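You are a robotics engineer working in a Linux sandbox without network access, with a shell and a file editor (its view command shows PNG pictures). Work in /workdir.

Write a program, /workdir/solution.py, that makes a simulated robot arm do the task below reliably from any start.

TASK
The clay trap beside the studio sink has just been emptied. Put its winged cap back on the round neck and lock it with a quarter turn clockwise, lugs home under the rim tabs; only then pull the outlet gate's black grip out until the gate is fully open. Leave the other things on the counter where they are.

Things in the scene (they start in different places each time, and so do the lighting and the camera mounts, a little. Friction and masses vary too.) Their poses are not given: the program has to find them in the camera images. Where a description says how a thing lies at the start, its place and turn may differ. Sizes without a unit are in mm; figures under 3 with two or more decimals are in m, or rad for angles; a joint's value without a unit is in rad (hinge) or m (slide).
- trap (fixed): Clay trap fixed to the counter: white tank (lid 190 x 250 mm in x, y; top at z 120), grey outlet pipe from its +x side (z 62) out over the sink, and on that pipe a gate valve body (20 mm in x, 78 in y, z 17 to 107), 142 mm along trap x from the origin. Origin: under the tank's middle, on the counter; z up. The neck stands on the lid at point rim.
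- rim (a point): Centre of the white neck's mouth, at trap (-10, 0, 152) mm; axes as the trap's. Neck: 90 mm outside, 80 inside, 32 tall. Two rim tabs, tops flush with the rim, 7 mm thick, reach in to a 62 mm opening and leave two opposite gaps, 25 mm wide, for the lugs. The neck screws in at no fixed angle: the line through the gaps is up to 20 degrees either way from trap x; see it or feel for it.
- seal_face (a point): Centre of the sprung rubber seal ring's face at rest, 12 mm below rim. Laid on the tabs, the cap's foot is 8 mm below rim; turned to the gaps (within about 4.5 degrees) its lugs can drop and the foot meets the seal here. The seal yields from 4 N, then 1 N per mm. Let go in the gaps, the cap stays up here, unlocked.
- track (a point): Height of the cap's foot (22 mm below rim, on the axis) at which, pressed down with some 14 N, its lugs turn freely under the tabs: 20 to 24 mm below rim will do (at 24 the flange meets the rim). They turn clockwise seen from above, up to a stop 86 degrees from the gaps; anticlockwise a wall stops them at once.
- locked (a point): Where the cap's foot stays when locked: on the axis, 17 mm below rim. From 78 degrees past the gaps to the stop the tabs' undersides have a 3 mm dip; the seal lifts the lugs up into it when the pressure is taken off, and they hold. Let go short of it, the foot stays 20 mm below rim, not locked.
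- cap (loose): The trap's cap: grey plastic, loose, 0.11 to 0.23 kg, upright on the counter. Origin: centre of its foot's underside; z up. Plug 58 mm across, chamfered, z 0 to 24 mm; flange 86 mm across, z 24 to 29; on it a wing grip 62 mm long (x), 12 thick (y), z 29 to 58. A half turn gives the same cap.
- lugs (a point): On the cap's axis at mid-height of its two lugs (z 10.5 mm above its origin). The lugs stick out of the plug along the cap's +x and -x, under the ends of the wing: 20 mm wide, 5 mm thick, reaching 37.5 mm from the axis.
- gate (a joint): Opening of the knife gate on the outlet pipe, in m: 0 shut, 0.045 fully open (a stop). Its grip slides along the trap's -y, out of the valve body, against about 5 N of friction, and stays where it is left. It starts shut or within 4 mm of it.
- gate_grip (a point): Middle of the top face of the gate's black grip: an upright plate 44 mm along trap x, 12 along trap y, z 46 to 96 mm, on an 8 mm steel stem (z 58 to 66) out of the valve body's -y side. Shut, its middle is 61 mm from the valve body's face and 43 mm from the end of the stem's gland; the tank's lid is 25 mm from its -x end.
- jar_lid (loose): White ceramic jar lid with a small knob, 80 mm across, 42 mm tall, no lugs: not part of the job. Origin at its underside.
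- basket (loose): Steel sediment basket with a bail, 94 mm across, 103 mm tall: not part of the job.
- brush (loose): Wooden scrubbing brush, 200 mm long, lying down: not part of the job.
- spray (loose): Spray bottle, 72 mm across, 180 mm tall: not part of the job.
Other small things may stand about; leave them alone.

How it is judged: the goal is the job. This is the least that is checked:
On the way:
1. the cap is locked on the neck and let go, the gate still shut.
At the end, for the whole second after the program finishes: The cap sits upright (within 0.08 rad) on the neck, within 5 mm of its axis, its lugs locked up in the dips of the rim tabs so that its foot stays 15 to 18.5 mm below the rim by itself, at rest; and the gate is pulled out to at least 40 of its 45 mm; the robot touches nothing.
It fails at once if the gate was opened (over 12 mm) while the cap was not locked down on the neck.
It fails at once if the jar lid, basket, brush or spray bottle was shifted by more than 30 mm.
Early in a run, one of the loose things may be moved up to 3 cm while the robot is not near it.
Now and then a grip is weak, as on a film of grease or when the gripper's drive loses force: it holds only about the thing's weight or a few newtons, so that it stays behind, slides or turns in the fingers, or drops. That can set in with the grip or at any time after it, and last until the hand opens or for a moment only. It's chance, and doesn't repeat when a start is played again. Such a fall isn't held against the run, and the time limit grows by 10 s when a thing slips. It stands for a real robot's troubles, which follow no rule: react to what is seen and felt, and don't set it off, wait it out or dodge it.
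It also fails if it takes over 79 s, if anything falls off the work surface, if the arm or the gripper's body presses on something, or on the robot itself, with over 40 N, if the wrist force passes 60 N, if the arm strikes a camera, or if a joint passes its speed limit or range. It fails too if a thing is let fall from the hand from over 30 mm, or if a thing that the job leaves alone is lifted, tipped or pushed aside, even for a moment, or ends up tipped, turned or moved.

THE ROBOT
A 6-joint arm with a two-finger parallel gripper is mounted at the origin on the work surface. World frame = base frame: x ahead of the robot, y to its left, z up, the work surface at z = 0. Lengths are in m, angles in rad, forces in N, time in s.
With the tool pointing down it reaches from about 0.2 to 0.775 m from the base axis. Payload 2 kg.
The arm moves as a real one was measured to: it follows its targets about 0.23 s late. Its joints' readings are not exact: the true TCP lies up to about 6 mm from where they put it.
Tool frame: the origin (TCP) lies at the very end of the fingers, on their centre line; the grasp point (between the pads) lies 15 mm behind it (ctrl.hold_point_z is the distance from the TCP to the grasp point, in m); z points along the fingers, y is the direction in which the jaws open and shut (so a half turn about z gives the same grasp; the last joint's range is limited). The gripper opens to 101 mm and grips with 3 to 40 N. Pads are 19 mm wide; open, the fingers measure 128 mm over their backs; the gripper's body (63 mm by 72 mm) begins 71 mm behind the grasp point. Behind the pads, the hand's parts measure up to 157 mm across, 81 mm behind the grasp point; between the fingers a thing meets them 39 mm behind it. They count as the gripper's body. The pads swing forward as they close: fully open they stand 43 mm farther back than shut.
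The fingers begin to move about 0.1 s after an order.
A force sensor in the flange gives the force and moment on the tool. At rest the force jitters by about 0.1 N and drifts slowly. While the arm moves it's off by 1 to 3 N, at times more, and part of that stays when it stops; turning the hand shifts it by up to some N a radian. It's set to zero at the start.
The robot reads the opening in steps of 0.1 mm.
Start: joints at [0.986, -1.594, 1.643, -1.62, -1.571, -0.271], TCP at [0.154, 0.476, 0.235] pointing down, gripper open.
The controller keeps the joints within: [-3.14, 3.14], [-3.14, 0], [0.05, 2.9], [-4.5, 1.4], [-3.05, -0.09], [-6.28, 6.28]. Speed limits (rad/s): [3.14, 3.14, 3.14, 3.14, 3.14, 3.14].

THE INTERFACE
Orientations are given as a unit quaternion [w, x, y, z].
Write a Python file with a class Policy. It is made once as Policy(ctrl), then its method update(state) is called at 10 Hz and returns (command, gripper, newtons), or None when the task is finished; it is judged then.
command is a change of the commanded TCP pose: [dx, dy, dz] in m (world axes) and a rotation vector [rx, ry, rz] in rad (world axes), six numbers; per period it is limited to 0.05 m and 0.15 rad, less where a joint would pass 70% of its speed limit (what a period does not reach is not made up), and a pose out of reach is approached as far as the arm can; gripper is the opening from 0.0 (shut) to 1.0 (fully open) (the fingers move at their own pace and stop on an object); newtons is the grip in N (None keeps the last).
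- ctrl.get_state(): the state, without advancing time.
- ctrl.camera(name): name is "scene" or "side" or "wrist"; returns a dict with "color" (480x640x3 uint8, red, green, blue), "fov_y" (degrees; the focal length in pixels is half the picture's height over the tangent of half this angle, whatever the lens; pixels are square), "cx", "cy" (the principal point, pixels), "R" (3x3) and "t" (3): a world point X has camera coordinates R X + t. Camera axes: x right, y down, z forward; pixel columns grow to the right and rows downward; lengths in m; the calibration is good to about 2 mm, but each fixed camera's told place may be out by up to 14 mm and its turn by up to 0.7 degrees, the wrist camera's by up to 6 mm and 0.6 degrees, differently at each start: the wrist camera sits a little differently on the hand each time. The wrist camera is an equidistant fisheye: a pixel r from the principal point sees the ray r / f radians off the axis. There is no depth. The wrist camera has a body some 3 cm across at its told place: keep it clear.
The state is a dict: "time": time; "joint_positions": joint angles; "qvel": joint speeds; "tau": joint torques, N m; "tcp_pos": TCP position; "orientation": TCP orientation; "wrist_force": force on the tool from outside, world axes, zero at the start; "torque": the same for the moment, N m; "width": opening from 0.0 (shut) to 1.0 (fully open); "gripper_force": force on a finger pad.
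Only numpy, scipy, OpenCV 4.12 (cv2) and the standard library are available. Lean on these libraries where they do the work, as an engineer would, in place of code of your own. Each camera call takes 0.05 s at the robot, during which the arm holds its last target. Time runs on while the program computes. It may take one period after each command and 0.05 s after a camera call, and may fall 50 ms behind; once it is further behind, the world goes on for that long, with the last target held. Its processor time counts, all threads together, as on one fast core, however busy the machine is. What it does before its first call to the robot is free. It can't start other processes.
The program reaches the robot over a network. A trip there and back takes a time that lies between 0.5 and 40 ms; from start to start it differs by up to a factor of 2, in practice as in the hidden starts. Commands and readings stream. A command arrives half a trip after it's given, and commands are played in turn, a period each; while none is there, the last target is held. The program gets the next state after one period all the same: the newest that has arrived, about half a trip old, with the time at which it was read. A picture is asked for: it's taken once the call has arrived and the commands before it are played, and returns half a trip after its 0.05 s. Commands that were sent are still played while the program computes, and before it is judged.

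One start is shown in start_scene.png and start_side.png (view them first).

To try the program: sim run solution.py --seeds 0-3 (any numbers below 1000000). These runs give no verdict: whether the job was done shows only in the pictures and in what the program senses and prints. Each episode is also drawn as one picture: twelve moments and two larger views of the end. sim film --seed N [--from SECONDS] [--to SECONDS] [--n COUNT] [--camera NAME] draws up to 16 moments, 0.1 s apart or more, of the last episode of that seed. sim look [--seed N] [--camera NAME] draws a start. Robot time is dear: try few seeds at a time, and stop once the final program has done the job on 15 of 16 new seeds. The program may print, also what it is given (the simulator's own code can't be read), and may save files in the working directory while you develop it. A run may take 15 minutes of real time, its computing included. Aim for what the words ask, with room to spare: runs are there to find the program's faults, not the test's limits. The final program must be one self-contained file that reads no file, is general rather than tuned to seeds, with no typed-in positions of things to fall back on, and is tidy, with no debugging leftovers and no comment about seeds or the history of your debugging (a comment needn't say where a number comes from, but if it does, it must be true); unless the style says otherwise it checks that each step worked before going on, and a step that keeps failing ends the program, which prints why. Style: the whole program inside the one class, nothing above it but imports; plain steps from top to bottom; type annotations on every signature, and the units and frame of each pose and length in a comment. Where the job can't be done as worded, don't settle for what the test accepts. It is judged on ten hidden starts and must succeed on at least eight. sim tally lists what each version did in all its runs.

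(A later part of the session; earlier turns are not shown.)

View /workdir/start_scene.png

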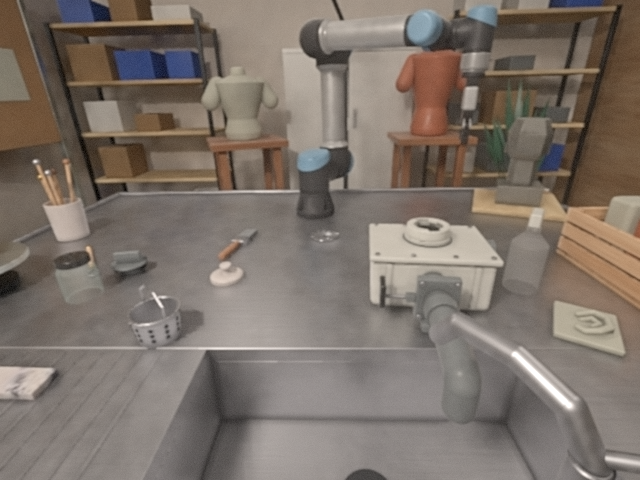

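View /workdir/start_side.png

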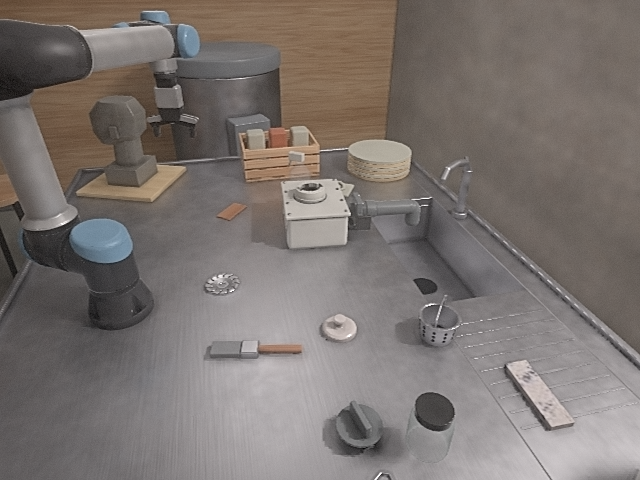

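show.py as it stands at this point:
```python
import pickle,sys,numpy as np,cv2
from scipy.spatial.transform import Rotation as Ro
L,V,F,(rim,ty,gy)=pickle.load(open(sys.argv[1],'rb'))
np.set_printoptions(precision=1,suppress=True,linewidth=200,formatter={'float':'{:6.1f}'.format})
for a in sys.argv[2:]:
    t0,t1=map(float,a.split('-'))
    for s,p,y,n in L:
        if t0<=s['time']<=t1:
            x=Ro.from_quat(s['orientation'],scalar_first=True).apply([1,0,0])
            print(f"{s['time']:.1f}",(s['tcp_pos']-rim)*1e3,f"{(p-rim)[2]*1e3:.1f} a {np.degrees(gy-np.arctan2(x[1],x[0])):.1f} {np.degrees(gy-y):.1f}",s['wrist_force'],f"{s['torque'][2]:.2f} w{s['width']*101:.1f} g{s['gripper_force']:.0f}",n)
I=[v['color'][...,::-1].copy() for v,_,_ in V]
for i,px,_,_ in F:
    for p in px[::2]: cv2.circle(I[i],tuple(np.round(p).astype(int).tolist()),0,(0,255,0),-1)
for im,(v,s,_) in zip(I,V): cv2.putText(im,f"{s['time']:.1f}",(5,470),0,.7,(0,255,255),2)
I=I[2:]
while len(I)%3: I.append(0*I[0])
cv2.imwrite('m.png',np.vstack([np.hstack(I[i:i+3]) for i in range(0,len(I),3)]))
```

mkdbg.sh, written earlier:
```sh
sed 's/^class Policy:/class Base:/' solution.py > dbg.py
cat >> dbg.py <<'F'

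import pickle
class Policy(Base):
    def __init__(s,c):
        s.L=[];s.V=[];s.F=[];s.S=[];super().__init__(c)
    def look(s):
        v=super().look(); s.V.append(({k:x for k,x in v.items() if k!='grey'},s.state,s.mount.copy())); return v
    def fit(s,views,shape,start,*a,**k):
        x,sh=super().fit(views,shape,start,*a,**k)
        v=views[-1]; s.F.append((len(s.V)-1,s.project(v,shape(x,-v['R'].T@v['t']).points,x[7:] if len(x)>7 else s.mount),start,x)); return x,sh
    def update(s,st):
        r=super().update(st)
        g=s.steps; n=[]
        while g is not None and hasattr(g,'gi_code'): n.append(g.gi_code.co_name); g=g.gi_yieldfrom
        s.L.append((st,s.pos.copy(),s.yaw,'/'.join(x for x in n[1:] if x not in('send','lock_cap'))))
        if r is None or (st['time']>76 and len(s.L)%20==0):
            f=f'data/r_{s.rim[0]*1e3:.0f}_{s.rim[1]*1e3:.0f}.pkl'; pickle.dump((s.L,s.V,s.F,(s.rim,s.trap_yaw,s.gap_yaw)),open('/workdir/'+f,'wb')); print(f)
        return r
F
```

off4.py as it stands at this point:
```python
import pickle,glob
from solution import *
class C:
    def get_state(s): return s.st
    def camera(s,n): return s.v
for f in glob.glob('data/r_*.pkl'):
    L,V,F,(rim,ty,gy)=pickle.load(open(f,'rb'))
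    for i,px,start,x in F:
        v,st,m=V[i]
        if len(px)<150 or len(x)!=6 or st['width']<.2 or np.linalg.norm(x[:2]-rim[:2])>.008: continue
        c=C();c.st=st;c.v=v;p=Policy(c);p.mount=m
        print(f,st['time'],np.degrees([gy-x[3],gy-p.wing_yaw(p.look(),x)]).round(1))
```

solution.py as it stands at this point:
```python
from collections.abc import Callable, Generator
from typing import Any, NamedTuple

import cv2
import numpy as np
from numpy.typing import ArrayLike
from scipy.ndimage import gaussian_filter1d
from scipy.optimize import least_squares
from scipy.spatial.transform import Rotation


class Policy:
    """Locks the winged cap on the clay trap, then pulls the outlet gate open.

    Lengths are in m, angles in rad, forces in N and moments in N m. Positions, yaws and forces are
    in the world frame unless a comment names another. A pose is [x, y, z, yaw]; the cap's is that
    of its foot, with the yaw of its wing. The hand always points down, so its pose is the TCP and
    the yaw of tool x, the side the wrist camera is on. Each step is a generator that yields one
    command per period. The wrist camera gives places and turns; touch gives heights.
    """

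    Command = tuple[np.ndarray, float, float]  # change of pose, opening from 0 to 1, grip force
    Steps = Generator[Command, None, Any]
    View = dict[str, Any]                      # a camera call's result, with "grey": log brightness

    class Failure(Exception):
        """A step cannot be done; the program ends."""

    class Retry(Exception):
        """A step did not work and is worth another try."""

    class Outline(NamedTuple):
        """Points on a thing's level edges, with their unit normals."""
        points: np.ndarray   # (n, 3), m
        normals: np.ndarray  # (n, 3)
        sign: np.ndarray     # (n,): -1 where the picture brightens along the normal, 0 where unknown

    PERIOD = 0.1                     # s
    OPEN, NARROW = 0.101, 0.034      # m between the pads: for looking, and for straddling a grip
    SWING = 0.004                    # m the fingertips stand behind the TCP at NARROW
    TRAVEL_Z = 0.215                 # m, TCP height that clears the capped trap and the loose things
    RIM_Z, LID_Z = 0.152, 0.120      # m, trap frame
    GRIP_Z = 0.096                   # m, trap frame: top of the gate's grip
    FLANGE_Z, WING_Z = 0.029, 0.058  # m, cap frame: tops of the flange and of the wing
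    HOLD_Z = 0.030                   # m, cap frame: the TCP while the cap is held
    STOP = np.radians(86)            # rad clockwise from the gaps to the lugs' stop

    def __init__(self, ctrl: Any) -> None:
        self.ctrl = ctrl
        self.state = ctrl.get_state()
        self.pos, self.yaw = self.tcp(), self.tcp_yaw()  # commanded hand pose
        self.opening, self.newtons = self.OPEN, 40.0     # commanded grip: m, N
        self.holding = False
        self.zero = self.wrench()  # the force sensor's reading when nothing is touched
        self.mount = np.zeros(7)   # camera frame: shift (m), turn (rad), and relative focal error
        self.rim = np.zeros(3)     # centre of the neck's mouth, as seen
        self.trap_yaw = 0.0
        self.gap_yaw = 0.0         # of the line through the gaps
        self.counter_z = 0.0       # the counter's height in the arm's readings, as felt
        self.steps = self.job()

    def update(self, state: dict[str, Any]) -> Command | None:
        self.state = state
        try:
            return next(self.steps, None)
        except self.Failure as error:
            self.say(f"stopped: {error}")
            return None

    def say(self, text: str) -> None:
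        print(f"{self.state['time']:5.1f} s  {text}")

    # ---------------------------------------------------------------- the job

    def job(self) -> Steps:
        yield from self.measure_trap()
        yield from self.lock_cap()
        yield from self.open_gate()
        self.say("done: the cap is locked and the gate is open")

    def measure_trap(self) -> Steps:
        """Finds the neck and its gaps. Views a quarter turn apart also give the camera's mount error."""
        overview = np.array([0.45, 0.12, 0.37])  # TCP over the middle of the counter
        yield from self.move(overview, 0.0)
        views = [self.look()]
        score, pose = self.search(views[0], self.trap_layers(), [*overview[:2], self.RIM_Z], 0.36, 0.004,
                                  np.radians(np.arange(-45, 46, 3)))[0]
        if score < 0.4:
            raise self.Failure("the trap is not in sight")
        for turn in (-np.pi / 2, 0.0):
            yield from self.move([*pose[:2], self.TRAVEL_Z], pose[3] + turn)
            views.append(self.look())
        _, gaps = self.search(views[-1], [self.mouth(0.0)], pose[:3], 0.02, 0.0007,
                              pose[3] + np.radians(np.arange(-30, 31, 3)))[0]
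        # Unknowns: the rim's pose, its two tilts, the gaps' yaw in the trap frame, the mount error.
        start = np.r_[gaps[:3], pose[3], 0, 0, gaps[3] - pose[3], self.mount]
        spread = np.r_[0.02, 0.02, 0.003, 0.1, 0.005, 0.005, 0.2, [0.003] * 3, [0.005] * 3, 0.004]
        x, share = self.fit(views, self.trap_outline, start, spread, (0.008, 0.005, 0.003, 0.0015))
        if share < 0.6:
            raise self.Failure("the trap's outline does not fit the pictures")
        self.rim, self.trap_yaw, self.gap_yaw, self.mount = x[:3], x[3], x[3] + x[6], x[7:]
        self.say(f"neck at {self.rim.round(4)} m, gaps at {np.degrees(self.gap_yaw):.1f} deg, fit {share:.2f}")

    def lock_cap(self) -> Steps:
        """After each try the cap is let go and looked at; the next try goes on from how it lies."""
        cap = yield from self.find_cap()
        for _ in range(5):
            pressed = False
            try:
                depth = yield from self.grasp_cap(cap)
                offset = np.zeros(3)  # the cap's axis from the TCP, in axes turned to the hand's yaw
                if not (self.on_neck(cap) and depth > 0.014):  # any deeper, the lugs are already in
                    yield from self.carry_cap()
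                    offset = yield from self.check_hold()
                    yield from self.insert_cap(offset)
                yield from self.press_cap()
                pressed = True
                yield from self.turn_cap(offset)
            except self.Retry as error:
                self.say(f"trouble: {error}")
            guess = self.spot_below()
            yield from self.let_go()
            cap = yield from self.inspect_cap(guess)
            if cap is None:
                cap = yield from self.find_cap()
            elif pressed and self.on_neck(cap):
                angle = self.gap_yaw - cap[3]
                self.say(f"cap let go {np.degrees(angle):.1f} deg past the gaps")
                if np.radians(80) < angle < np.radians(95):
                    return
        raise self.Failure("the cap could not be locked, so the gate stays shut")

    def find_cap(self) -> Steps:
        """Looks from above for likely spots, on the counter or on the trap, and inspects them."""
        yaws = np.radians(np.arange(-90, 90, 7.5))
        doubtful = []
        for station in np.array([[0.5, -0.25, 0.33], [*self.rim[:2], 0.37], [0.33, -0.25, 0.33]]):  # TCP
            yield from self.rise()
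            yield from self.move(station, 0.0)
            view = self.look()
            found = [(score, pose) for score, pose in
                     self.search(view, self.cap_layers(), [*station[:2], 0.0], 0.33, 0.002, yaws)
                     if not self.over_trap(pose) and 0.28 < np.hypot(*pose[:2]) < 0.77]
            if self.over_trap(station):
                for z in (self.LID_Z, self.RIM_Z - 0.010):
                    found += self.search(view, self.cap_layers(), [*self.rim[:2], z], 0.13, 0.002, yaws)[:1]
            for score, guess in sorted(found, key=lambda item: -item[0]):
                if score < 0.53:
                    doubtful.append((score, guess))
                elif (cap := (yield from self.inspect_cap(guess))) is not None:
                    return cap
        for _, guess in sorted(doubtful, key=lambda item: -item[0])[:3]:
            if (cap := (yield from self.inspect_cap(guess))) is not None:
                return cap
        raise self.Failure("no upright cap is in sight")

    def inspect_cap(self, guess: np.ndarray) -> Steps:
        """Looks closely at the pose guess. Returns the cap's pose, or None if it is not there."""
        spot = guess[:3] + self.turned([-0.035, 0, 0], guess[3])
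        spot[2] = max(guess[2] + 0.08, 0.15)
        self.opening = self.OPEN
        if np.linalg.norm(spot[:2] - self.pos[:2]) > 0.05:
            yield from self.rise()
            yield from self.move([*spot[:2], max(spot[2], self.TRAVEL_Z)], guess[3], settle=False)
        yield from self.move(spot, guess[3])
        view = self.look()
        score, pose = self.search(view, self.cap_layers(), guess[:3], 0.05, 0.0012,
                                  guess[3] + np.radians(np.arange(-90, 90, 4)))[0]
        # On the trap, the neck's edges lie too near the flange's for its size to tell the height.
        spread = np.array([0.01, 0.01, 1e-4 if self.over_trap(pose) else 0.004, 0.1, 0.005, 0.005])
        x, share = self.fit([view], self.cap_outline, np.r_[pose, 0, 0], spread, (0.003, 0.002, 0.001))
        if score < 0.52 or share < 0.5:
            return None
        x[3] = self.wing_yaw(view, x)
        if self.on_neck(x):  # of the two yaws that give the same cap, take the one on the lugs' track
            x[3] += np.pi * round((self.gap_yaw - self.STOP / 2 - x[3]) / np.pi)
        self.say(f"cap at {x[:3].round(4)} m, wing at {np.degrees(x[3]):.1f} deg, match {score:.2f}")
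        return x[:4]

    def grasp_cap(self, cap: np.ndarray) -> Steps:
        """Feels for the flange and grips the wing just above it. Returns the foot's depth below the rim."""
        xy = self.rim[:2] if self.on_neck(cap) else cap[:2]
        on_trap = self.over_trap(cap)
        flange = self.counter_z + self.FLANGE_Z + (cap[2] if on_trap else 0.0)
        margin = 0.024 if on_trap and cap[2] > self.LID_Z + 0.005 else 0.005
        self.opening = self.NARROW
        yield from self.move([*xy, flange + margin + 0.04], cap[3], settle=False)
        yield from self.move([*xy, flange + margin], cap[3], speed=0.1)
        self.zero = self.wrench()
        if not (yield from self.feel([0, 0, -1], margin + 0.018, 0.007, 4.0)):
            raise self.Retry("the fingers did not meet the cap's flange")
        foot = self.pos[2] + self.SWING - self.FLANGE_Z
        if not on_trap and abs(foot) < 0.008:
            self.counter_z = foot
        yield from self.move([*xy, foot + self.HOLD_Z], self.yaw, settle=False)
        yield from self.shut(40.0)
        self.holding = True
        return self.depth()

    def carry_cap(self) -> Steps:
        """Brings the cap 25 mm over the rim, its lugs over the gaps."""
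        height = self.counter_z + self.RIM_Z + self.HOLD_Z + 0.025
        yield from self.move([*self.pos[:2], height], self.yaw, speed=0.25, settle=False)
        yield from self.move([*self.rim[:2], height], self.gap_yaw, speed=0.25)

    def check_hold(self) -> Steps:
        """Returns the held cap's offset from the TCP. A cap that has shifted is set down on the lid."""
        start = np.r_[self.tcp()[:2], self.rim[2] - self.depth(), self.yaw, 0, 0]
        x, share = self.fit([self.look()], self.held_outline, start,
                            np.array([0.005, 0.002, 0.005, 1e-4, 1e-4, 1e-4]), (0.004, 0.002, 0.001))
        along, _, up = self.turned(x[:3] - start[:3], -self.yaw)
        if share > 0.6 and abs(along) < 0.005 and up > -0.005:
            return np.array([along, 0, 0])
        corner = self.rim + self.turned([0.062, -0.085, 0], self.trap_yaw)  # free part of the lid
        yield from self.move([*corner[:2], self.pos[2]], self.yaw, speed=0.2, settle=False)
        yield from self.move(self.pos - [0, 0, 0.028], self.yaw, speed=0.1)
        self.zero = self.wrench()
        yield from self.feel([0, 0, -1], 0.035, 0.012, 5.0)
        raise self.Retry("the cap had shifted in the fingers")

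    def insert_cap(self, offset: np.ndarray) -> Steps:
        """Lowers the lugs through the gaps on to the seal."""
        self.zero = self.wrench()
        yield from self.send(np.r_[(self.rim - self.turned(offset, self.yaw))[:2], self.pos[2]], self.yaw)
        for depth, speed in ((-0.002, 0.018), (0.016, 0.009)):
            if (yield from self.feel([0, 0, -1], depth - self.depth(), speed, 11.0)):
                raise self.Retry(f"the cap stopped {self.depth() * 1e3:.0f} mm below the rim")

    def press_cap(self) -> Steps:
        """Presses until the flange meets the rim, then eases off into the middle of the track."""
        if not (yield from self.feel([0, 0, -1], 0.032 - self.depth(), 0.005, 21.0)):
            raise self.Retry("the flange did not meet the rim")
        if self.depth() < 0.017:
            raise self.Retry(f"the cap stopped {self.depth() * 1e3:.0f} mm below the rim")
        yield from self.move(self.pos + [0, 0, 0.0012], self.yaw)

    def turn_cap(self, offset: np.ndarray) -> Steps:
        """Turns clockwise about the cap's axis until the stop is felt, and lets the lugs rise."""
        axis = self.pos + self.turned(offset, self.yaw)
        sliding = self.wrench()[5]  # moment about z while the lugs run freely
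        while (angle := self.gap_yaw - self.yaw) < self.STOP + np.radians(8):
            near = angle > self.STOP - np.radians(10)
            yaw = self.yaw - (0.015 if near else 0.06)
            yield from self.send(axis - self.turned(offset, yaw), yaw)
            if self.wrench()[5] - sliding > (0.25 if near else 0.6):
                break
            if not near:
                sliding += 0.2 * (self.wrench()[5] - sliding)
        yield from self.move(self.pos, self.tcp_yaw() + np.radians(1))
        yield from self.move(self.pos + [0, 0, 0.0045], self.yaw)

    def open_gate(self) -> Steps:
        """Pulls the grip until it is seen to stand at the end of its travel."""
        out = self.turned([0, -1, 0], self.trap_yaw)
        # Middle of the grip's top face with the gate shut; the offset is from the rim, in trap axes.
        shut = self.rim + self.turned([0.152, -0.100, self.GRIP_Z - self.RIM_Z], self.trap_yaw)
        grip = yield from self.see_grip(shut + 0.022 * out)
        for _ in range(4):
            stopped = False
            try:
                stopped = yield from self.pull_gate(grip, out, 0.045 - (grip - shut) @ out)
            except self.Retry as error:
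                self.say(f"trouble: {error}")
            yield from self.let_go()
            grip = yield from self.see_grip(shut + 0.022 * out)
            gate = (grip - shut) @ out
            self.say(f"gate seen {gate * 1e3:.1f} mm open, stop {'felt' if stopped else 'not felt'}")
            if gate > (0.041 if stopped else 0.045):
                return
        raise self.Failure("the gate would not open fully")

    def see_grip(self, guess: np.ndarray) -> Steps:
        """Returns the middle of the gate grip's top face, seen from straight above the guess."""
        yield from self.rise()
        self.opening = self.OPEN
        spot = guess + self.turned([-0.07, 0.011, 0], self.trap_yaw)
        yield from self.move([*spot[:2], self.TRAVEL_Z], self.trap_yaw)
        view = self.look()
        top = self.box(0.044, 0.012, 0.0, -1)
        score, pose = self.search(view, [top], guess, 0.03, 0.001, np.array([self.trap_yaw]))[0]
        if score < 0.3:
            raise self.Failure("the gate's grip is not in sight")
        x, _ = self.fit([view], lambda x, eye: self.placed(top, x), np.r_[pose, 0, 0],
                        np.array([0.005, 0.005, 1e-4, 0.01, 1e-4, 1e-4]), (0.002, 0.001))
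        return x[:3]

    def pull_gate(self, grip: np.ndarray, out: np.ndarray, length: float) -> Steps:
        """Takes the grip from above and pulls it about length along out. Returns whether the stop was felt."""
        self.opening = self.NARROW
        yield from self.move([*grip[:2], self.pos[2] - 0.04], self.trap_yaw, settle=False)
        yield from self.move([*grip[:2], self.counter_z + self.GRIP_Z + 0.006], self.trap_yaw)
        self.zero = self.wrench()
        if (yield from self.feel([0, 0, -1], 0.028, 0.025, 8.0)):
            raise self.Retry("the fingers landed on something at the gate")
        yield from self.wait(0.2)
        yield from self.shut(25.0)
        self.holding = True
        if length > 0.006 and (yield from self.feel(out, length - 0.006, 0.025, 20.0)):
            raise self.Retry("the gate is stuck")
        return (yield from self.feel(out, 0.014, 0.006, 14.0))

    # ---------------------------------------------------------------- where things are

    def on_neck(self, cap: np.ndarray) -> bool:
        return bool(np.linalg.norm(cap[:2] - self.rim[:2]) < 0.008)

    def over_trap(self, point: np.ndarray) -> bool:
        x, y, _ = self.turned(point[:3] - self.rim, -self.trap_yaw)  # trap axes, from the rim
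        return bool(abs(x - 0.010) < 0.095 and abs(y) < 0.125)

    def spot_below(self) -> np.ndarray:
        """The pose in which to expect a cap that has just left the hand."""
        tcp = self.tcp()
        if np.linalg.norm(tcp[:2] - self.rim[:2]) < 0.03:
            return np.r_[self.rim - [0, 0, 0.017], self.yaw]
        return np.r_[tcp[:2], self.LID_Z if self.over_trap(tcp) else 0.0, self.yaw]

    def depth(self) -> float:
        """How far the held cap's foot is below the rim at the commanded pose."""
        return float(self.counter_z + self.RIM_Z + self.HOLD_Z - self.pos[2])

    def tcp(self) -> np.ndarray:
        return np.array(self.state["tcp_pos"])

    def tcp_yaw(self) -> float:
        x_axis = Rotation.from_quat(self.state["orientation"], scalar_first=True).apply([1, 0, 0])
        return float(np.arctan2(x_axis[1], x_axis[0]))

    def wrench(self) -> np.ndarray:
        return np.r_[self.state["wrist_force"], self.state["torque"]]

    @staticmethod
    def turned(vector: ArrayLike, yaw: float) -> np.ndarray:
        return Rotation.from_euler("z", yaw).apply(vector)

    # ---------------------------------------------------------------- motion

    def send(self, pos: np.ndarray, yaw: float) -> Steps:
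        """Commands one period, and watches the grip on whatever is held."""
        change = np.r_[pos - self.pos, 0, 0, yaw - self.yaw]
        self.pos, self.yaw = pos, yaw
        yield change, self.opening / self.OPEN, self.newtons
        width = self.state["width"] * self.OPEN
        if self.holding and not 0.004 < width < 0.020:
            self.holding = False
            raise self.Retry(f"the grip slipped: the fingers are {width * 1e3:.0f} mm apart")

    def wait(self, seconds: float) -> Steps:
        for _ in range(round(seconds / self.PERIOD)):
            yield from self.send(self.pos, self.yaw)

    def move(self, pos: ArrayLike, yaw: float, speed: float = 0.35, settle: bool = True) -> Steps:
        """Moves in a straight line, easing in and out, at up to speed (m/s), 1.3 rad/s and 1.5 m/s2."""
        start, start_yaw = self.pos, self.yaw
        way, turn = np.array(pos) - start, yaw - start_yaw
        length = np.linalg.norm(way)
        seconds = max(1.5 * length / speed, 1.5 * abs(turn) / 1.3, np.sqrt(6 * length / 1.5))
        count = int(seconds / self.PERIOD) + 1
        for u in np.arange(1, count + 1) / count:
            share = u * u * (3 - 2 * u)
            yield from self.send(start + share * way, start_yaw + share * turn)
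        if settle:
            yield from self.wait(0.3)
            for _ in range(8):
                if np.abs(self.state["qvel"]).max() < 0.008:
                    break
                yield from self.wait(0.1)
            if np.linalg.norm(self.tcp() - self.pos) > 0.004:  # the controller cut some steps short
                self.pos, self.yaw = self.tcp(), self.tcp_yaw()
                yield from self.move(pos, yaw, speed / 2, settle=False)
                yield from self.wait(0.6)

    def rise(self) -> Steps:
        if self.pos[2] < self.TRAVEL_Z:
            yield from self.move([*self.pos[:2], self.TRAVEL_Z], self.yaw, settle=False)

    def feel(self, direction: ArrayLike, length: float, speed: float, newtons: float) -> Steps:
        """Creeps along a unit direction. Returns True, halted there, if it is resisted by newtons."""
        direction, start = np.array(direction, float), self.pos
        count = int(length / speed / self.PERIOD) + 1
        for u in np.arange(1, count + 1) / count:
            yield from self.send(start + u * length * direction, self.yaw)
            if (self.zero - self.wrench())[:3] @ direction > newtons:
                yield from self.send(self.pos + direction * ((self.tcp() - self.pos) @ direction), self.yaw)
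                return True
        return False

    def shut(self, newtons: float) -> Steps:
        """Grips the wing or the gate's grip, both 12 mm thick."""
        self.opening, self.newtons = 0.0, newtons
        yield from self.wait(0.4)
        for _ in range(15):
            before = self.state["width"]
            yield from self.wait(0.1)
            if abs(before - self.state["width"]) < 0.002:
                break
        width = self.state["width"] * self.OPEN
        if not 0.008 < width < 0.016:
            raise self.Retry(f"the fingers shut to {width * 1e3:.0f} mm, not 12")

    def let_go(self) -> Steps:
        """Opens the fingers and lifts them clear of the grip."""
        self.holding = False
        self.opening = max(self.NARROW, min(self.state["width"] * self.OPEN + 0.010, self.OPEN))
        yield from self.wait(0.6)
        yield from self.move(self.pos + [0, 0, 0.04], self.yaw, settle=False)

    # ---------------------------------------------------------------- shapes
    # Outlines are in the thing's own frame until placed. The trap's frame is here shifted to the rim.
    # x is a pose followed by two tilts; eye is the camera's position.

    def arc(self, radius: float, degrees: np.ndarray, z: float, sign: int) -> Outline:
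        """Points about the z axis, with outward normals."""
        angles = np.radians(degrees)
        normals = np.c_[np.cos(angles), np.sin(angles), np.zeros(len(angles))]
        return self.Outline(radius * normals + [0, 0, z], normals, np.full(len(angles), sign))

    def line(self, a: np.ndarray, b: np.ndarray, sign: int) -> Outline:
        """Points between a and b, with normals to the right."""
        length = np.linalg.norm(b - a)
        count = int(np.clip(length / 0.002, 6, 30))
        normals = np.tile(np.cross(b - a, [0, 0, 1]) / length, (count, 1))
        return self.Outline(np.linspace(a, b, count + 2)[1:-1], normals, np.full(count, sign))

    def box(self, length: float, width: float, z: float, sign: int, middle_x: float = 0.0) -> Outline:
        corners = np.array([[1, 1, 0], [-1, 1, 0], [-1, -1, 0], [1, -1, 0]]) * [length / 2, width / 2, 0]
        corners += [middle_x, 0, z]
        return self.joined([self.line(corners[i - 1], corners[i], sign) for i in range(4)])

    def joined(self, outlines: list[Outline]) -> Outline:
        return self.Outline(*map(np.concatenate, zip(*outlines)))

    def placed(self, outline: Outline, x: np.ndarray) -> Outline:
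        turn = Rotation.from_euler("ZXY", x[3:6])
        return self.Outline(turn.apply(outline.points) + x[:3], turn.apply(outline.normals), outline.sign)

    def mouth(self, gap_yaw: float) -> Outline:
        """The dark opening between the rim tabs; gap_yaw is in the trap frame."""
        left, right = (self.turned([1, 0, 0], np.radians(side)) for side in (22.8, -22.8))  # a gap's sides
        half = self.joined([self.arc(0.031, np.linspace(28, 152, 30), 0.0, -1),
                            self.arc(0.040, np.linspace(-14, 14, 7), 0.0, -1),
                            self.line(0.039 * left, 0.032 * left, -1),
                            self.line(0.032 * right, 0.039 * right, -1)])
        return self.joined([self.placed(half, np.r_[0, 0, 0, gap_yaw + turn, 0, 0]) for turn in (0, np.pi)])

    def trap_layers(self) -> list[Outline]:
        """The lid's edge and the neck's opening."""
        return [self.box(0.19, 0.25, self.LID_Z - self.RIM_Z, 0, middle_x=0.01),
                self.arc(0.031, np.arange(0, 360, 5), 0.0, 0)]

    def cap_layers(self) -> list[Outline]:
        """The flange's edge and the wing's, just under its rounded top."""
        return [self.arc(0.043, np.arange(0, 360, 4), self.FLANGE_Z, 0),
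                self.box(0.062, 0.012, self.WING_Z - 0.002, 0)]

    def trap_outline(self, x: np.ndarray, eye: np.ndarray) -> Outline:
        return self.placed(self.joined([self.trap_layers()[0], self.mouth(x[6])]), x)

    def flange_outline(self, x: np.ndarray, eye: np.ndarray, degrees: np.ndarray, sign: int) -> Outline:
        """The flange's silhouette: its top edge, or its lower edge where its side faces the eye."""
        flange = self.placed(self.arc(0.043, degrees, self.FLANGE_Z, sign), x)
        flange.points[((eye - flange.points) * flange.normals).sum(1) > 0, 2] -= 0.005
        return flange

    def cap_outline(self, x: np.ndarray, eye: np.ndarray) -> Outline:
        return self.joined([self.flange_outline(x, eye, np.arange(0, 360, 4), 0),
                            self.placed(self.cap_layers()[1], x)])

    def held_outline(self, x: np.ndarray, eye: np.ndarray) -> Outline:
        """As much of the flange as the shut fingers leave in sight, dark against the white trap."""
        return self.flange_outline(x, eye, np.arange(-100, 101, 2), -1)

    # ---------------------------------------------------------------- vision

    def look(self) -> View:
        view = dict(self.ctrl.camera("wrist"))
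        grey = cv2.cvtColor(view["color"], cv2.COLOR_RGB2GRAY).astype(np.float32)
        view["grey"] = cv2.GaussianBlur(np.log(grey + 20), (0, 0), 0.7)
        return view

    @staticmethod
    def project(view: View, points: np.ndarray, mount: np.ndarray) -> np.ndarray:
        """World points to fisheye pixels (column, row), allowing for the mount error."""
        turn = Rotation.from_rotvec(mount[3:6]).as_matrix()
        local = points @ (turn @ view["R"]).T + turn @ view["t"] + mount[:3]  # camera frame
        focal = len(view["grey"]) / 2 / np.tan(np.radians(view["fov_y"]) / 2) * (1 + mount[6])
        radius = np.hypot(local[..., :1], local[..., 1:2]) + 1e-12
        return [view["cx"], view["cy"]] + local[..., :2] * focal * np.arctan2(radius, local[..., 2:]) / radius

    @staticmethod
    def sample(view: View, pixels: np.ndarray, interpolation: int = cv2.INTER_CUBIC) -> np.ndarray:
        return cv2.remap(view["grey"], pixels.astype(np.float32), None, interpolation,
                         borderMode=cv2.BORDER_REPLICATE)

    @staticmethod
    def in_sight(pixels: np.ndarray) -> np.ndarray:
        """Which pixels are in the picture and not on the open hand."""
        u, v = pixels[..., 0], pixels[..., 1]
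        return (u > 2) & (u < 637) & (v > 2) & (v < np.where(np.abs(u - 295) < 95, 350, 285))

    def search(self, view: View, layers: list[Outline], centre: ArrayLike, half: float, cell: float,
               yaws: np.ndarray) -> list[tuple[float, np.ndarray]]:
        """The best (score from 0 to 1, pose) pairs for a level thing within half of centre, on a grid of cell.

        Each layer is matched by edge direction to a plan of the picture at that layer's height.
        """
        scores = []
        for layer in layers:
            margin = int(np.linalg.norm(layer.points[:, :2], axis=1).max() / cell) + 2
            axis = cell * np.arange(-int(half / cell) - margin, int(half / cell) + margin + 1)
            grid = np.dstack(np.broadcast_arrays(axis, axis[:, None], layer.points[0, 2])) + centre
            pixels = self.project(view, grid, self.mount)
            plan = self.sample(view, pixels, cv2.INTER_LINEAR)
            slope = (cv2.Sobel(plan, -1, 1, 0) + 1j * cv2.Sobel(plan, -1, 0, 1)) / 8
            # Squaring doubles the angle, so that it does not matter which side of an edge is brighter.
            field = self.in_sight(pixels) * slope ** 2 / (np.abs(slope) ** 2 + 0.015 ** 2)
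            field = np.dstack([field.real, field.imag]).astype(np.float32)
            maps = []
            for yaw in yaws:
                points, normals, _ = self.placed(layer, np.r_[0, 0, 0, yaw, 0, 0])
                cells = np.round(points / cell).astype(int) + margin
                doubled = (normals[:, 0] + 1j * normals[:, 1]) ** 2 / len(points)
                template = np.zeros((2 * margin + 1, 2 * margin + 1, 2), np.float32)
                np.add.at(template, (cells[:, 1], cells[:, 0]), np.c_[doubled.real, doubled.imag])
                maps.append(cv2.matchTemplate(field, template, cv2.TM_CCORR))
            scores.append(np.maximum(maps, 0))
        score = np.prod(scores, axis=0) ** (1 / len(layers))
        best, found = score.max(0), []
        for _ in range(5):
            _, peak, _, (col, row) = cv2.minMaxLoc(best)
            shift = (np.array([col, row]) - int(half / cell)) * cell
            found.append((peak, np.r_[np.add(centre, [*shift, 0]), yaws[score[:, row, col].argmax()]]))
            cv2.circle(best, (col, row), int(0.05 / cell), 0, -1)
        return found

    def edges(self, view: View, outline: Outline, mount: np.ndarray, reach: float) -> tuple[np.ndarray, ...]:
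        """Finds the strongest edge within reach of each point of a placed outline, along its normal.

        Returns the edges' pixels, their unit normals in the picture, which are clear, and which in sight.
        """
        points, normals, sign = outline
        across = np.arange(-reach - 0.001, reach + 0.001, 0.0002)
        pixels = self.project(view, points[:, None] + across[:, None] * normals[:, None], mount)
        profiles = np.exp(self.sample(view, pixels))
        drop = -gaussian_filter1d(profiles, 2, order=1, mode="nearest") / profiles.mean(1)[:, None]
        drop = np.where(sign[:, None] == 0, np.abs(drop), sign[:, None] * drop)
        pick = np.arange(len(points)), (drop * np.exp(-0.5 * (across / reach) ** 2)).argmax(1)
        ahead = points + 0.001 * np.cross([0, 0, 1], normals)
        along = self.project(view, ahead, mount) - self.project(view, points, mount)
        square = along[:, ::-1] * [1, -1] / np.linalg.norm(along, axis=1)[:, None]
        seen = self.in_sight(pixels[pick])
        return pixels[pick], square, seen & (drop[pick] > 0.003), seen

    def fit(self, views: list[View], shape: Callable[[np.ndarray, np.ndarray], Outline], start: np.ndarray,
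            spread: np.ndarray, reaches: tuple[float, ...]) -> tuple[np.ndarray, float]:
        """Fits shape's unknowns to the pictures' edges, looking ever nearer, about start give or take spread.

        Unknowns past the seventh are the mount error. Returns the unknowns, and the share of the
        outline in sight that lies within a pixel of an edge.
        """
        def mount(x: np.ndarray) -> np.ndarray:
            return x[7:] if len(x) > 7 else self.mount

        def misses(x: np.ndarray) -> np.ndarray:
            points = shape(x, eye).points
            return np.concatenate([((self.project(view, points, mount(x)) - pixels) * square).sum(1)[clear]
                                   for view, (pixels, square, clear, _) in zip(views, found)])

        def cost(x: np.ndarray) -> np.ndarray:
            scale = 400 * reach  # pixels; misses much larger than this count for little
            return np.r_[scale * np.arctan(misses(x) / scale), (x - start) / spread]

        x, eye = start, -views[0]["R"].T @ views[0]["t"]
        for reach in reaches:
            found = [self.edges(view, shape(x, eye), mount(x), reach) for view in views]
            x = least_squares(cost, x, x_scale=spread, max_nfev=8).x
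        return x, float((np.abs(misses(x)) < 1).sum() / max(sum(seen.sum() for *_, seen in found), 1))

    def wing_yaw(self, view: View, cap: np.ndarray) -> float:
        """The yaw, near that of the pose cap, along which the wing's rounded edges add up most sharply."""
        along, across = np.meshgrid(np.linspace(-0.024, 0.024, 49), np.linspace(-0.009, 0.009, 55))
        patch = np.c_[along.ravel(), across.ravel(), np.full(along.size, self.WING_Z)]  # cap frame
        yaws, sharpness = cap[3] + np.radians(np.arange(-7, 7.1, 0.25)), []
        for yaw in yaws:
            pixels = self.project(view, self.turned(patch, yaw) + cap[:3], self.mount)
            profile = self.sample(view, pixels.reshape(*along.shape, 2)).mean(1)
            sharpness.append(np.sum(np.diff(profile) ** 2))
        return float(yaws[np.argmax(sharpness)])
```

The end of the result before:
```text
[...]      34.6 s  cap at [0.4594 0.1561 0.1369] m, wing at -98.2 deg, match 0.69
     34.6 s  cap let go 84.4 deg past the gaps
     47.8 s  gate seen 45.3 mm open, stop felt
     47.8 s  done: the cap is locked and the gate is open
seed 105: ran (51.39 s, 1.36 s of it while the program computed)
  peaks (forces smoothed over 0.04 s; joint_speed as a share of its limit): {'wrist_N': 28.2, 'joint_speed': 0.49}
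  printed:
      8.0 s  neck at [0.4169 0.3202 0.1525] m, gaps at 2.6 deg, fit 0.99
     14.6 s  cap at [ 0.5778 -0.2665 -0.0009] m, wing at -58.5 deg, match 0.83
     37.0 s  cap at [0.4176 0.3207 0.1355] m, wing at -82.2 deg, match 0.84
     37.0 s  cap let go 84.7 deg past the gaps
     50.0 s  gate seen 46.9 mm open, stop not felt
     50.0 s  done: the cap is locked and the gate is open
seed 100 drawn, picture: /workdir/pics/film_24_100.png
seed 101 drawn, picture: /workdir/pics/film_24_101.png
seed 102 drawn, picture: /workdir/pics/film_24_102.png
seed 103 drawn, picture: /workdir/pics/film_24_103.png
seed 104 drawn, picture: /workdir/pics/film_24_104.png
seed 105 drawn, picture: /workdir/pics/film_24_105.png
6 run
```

```bash
cd /workdir; sim film --seed 105 --from 44 --to 49 --n 8 --camera wrist; sh mkdbg.sh; sim run dbg.py --seeds 103,105 | cut -c1-150; python3 show.py data/r_417_320.pkl 45.5-48.3 | cut -c1-130;python3 show.py data/r_403_230.pkl
```

View /workdir/m.png

```text
picture: /workdir/pics/part_2_105.png
seed 103: ran (50.12 s, 1.19 s of it while the program computed)
  peaks (forces smoothed over 0.04 s; joint_speed as a share of its limit): {'wrist_N': 34.84, 'joint_speed': 0.46}
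  printed:
      7.8 s  neck at [0.4028 0.2299 0.1527] m, gaps at 17.1 deg, fit 0.96
     13.4 s  cap at [ 0.5761 -0.3203 -0.0016] m, wing at -3.4 deg, match 0.56
     35.7 s  cap at [0.4032 0.2304 0.1357] m, wing at -68.7 deg, match 0.74
     35.7 s  cap let go 85.8 deg past the gaps
     48.7 s  gate seen 46.8 mm open, stop felt
     48.7 s  done: the cap is locked and the gate is open
    data/r_403_230.pkl
seed 105: ran (51.29 s, 1.06 s of it while the program computed)
  peaks (forces smoothed over 0.04 s; joint_speed as a share of its limit): {'wrist_N': 30.09, 'joint_speed': 0.49}
  printed:
      8.0 s  neck at [0.4169 0.3202 0.1525] m, gaps at 2.6 deg, fit 0.99
     14.3 s  cap at [ 0.5777 -0.2665 -0.001 ] m, wing at -58.5 deg, match 0.82
     36.8 s  cap at [0.4174 0.3208 0.1355] m, wing at -82.8 deg, match 0.82
     36.8 s  cap let go 85.4 deg past the gaps
     49.9 s  gate seen 47.0 mm open, stop not felt
     49.9 s  done: the cap is locked and the gate is open
    data/r_417_320.pkl
seed 103 drawn, picture: /workdir/pics/film_26_103.png
seed 105 drawn, picture: /workdir/pics/film_26_105.png
2 run
45.5 [ 154.8 -139.9  -75.5] -75.8 a 1.5 1.5 [  -0.7    1.7    5.5] -0.34 w11.2 g22 open_gate/pull_gate/feel
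45.6 [ 154.8 -140.4  -75.5] -75.8 a 1.5 1.5 [  -0.9    1.6    5.7] -0.37 w11.2 g22 open_gate/pull_gate/feel
45.7 [ 154.8 -141.0  -75.5] -75.8 a 1.5 1.5 [  -0.8    1.4    5.7] -0.34 w11.2 g22 open_gate/pull_gate/feel
45.8 [ 154.8 -141.6  -75.5] -75.8 a 1.5 1.5 [  -0.6    1.5    5.7] -0.35 w11.2 g22 open_gate/pull_gate/feel
45.9 [ 154.8 -142.2  -75.6] -75.8 a 1.5 1.5 [  -0.5    1.3    5.8] -0.34 w11.2 g22 open_gate/pull_gate/feel
46.0 [ 154.8 -142.8  -75.5] -75.8 a 1.5 1.5 [  -0.7    1.3    5.8] -0.36 w11.2 g22 open_gate/pull_gate/feel
46.1 [ 154.8 -143.4  -75.5] -75.8 a 1.5 1.5 [  -0.7    1.0    5.9] -0.37 w11.2 g22 open_gate/pull_gate/feel
46.2 [ 154.8 -143.9  -75.5] -75.8 a 1.5 1.5 [  -0.8    1.1    5.6] -0.37 w11.2 g22 open_gate/pull_gate/feel
46.3 [ 154.8 -144.5  -75.6] -75.8 a 1.5 1.5 [  -0.9    1.2    6.0] -0.36 w11.2 g22 open_gate/pull_gate/feel
46.4 [ 154.8 -145.1  -75.5] -75.8 a 1.5 1.5 [  -0.9    1.0    6.2] -0.36 w11.2 g22 open_gate/pull_gate/feel
46.5 [ 154.8 -145.7  -75.5] -75.8 a 1.5 1.5 [  -1.1    1.0    5.6] -0.37 w11.2 g22 open_gate/pull_gate/feel
46.6 [ 154.8 -146.3  -75.5] -75.8 a 1.5 1.5 [  -0.9    1.4    5.9] -0.35 w11.2 g22 open_gate/pull_gate/feel
46.7 [ 154.8 -146.6  -75.6] -75.8 a 1.5 1.5 [  -0.8    3.7    5.7] -0.37 w11.2 g22 open_gate/pull_gate/feel
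46.8 [ 154.9 -146.8  -75.5] -75.8 a 1.5 1.5 [  -0.3    6.4    5.3] -0.39 w11.2 g22 open_gate/pull_gate/feel
46.9 [ 154.9 -147.0  -75.5] -75.8 a 1.5 1.5 [   0.3    9.6    4.7] -0.42 w11.2 g22 open_gate/let_go/wait
47.0 [ 154.8 -147.1  -75.5] -75.8 a 1.4 1.5 [   0.7   12.7    4.4] -0.43 w11.2 g22 open_gate/let_go/wait
47.1 [ 155.0 -149.3  -75.8] -75.8 a 1.5 1.5 [   3.5   -4.4   -0.8] -0.10 w20.5 g0 open_gate/let_go/wait
47.2 [ 155.1 -150.0  -75.8] -75.8 a 1.5 1.5 [   3.6   -3.9   -0.3] -0.08 w33.0 g0 open_gate/let_go/wait
47.3 [ 155.2 -150.1  -75.8] -75.8 a 1.5 1.5 [   3.7   -3.7   -0.6] -0.07 w34.0 g0 open_gate/let_go/wait
47.4 [ 155.2 -150.2  -75.8] -75.8 a 1.5 1.5 [   3.6   -3.8   -0.7] -0.07 w34.0 g0 open_gate/let_go/wait
47.5 [ 155.2 -150.2  -75.8] -71.6 a 1.5 1.5 [   3.5   -3.7   -0.4] -0.08 w34.0 g0 open_gate/let_go/move
47.6 [ 155.1 -150.2  -75.8] -61.7 a 1.5 1.5 [   3.5   -3.3   -0.6] -0.08 w34.0 g0 open_gate/let_go/move
47.7 [ 155.1 -150.2  -74.6] -49.9 a 1.5 1.5 [   3.5   -3.4   -0.5] -0.07 w34.0 g0 open_gate/let_go/move
47.8 [ 155.1 -150.2  -70.3] -39.9 a 1.5 1.5 [   3.8   -4.0   -1.0] -0.08 w34.0 g0 open_gate/let_go/move
47.9 [ 155.1 -150.2  -62.6] -35.8 a 1.5 1.5 [   3.6   -3.6   -0.2] -0.09 w34.0 g0 open_gate/let_go/move
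48.0 [ 155.3 -150.2  -53.3] -30.3 a 1.5 1.5 [   3.5   -3.7   -0.1] -0.08 w34.0 g0 open_gate/see_grip/rise/move
48.1 [ 155.4 -150.2  -45.0] -16.3 a 1.5 1.5 [   3.2   -3.9   -0.2] -0.11 w34.0 g0 open_gate/see_grip/rise/move
48.2 [ 155.3 -150.2  -38.4] 2.9 a 1.5 1.5 [   3.4   -4.0   -0.6] -0.11 w34.0 g0 open_gate/see_grip/rise/move
```

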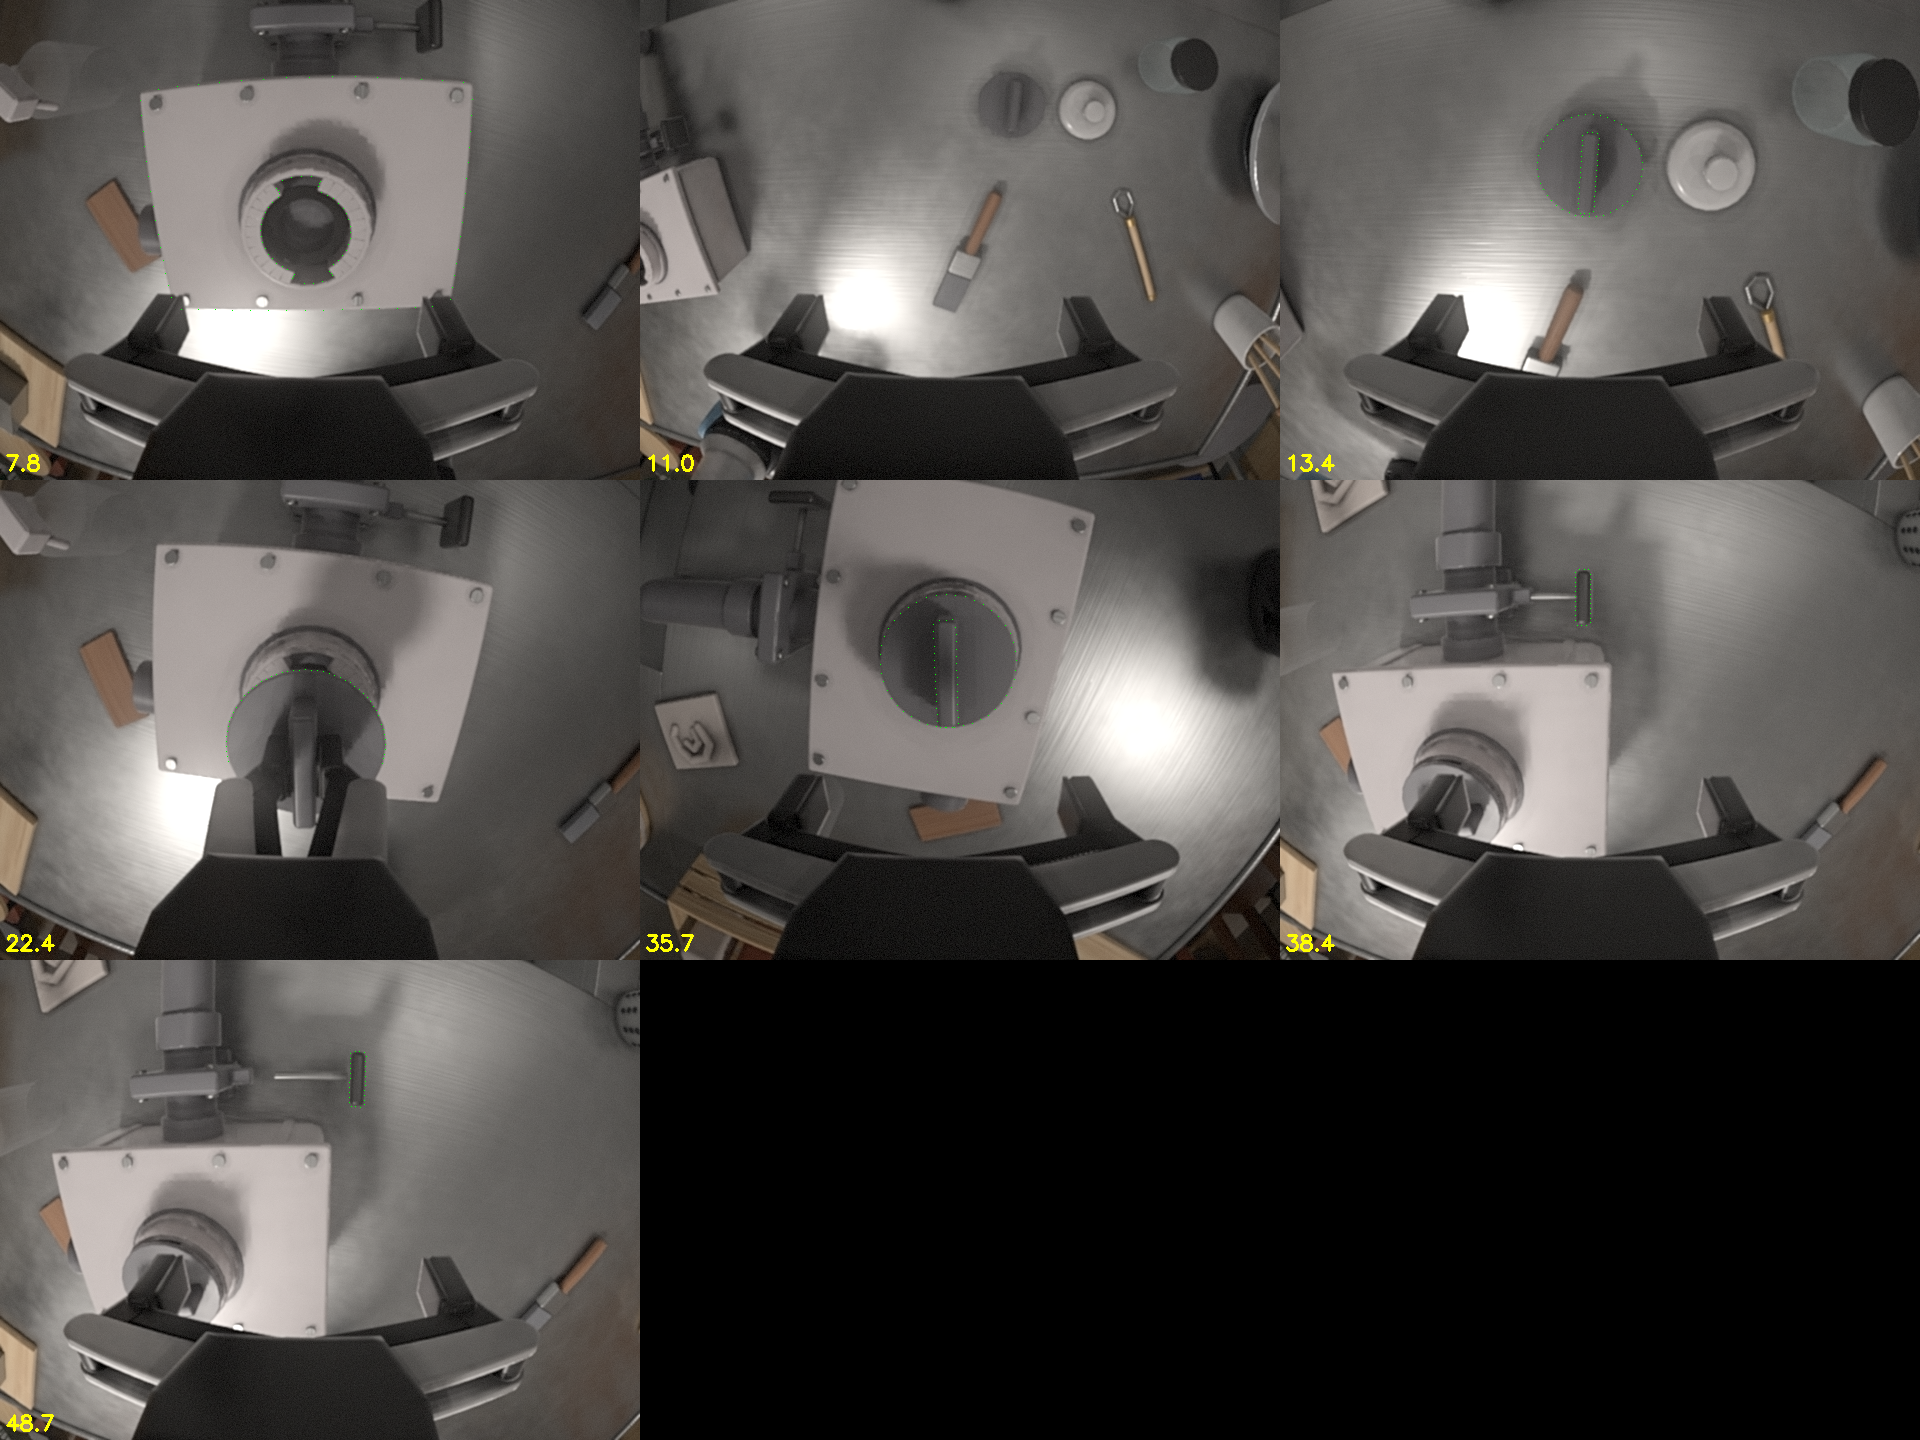

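```bash
cd /workdir; cat > off5.py <<'E'
import pickle,glob
src=open('solution.py').read()
class C:
    def get_state(s): return s.st
    def camera(s,n): return s.v
D=[pickle.load(open(f,'rb')) for f in sorted(glob.glob('data/r_*.pkl'))]
for k in(.015,.01,.006,.004):
    exec(src.replace('0.015 ** 2',f'{k} ** 2'))
    for i,cell,half,step in((3,.002,.33,7.5),(4,.0012,.2,4)):
        o=[]
        for L,V,F,(rim,ty,gy) in D:
            v,st,m=V[i]; c=C();c.st=st;c.v=v;p=Policy(c);p.mount=m;p.rim=rim;p.trap_yaw=ty
            r=[a for a,b in p.search(p.look(),p.cap_layers(),[*st['tcp_pos'][:2],0],half,cell,np.radians(np.arange(-90,90,step))) if not p.over_trap(b)]
            o.append(f'{r[0]:.2f}/{r[1]:.2f}')
        print(k,i,*o)
E
python3 off5.py
```

```text
0.015 3 0.69/0.38 0.73/0.35 0.78/0.57 0.80/0.34 0.74/0.52 0.66/0.41 0.72/0.34 0.62/0.37 0.61/0.40
0.015 4 0.71/0.34 0.56/0.30 0.82/0.54 0.62/0.32 0.73/0.26 0.81/0.31 0.72/0.38 0.74/0.33 0.63/0.39
0.01 3 0.72/0.40 0.77/0.39 0.80/0.60 0.81/0.38 0.78/0.57 0.71/0.45 0.74/0.38 0.68/0.38 0.65/0.43
0.01 4 0.75/0.37 0.61/0.34 0.84/0.56 0.67/0.37 0.76/0.29 0.84/0.33 0.74/0.40 0.79/0.37 0.66/0.39
0.006 3 0.74/0.45 0.79/0.45 0.82/0.63 0.82/0.45 0.81/0.61 0.74/0.50 0.75/0.41 0.74/0.41 0.69/0.49
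0.006 4 0.78/0.40 0.65/0.39 0.85/0.58 0.70/0.41 0.78/0.34 0.86/0.34 0.76/0.43 0.82/0.40 0.69/0.42
0.004 3 0.75/0.48 0.80/0.48 0.82/0.64 0.82/0.49 0.82/0.62 0.76/0.52 0.75/0.43 0.76/0.45 0.71/0.51
0.004 4 0.79/0.42 0.67/0.41 0.86/0.58 0.71/0.43 0.79/0.37 0.87/0.35 0.76/0.43 0.83/0.41 0.72/0.44
```

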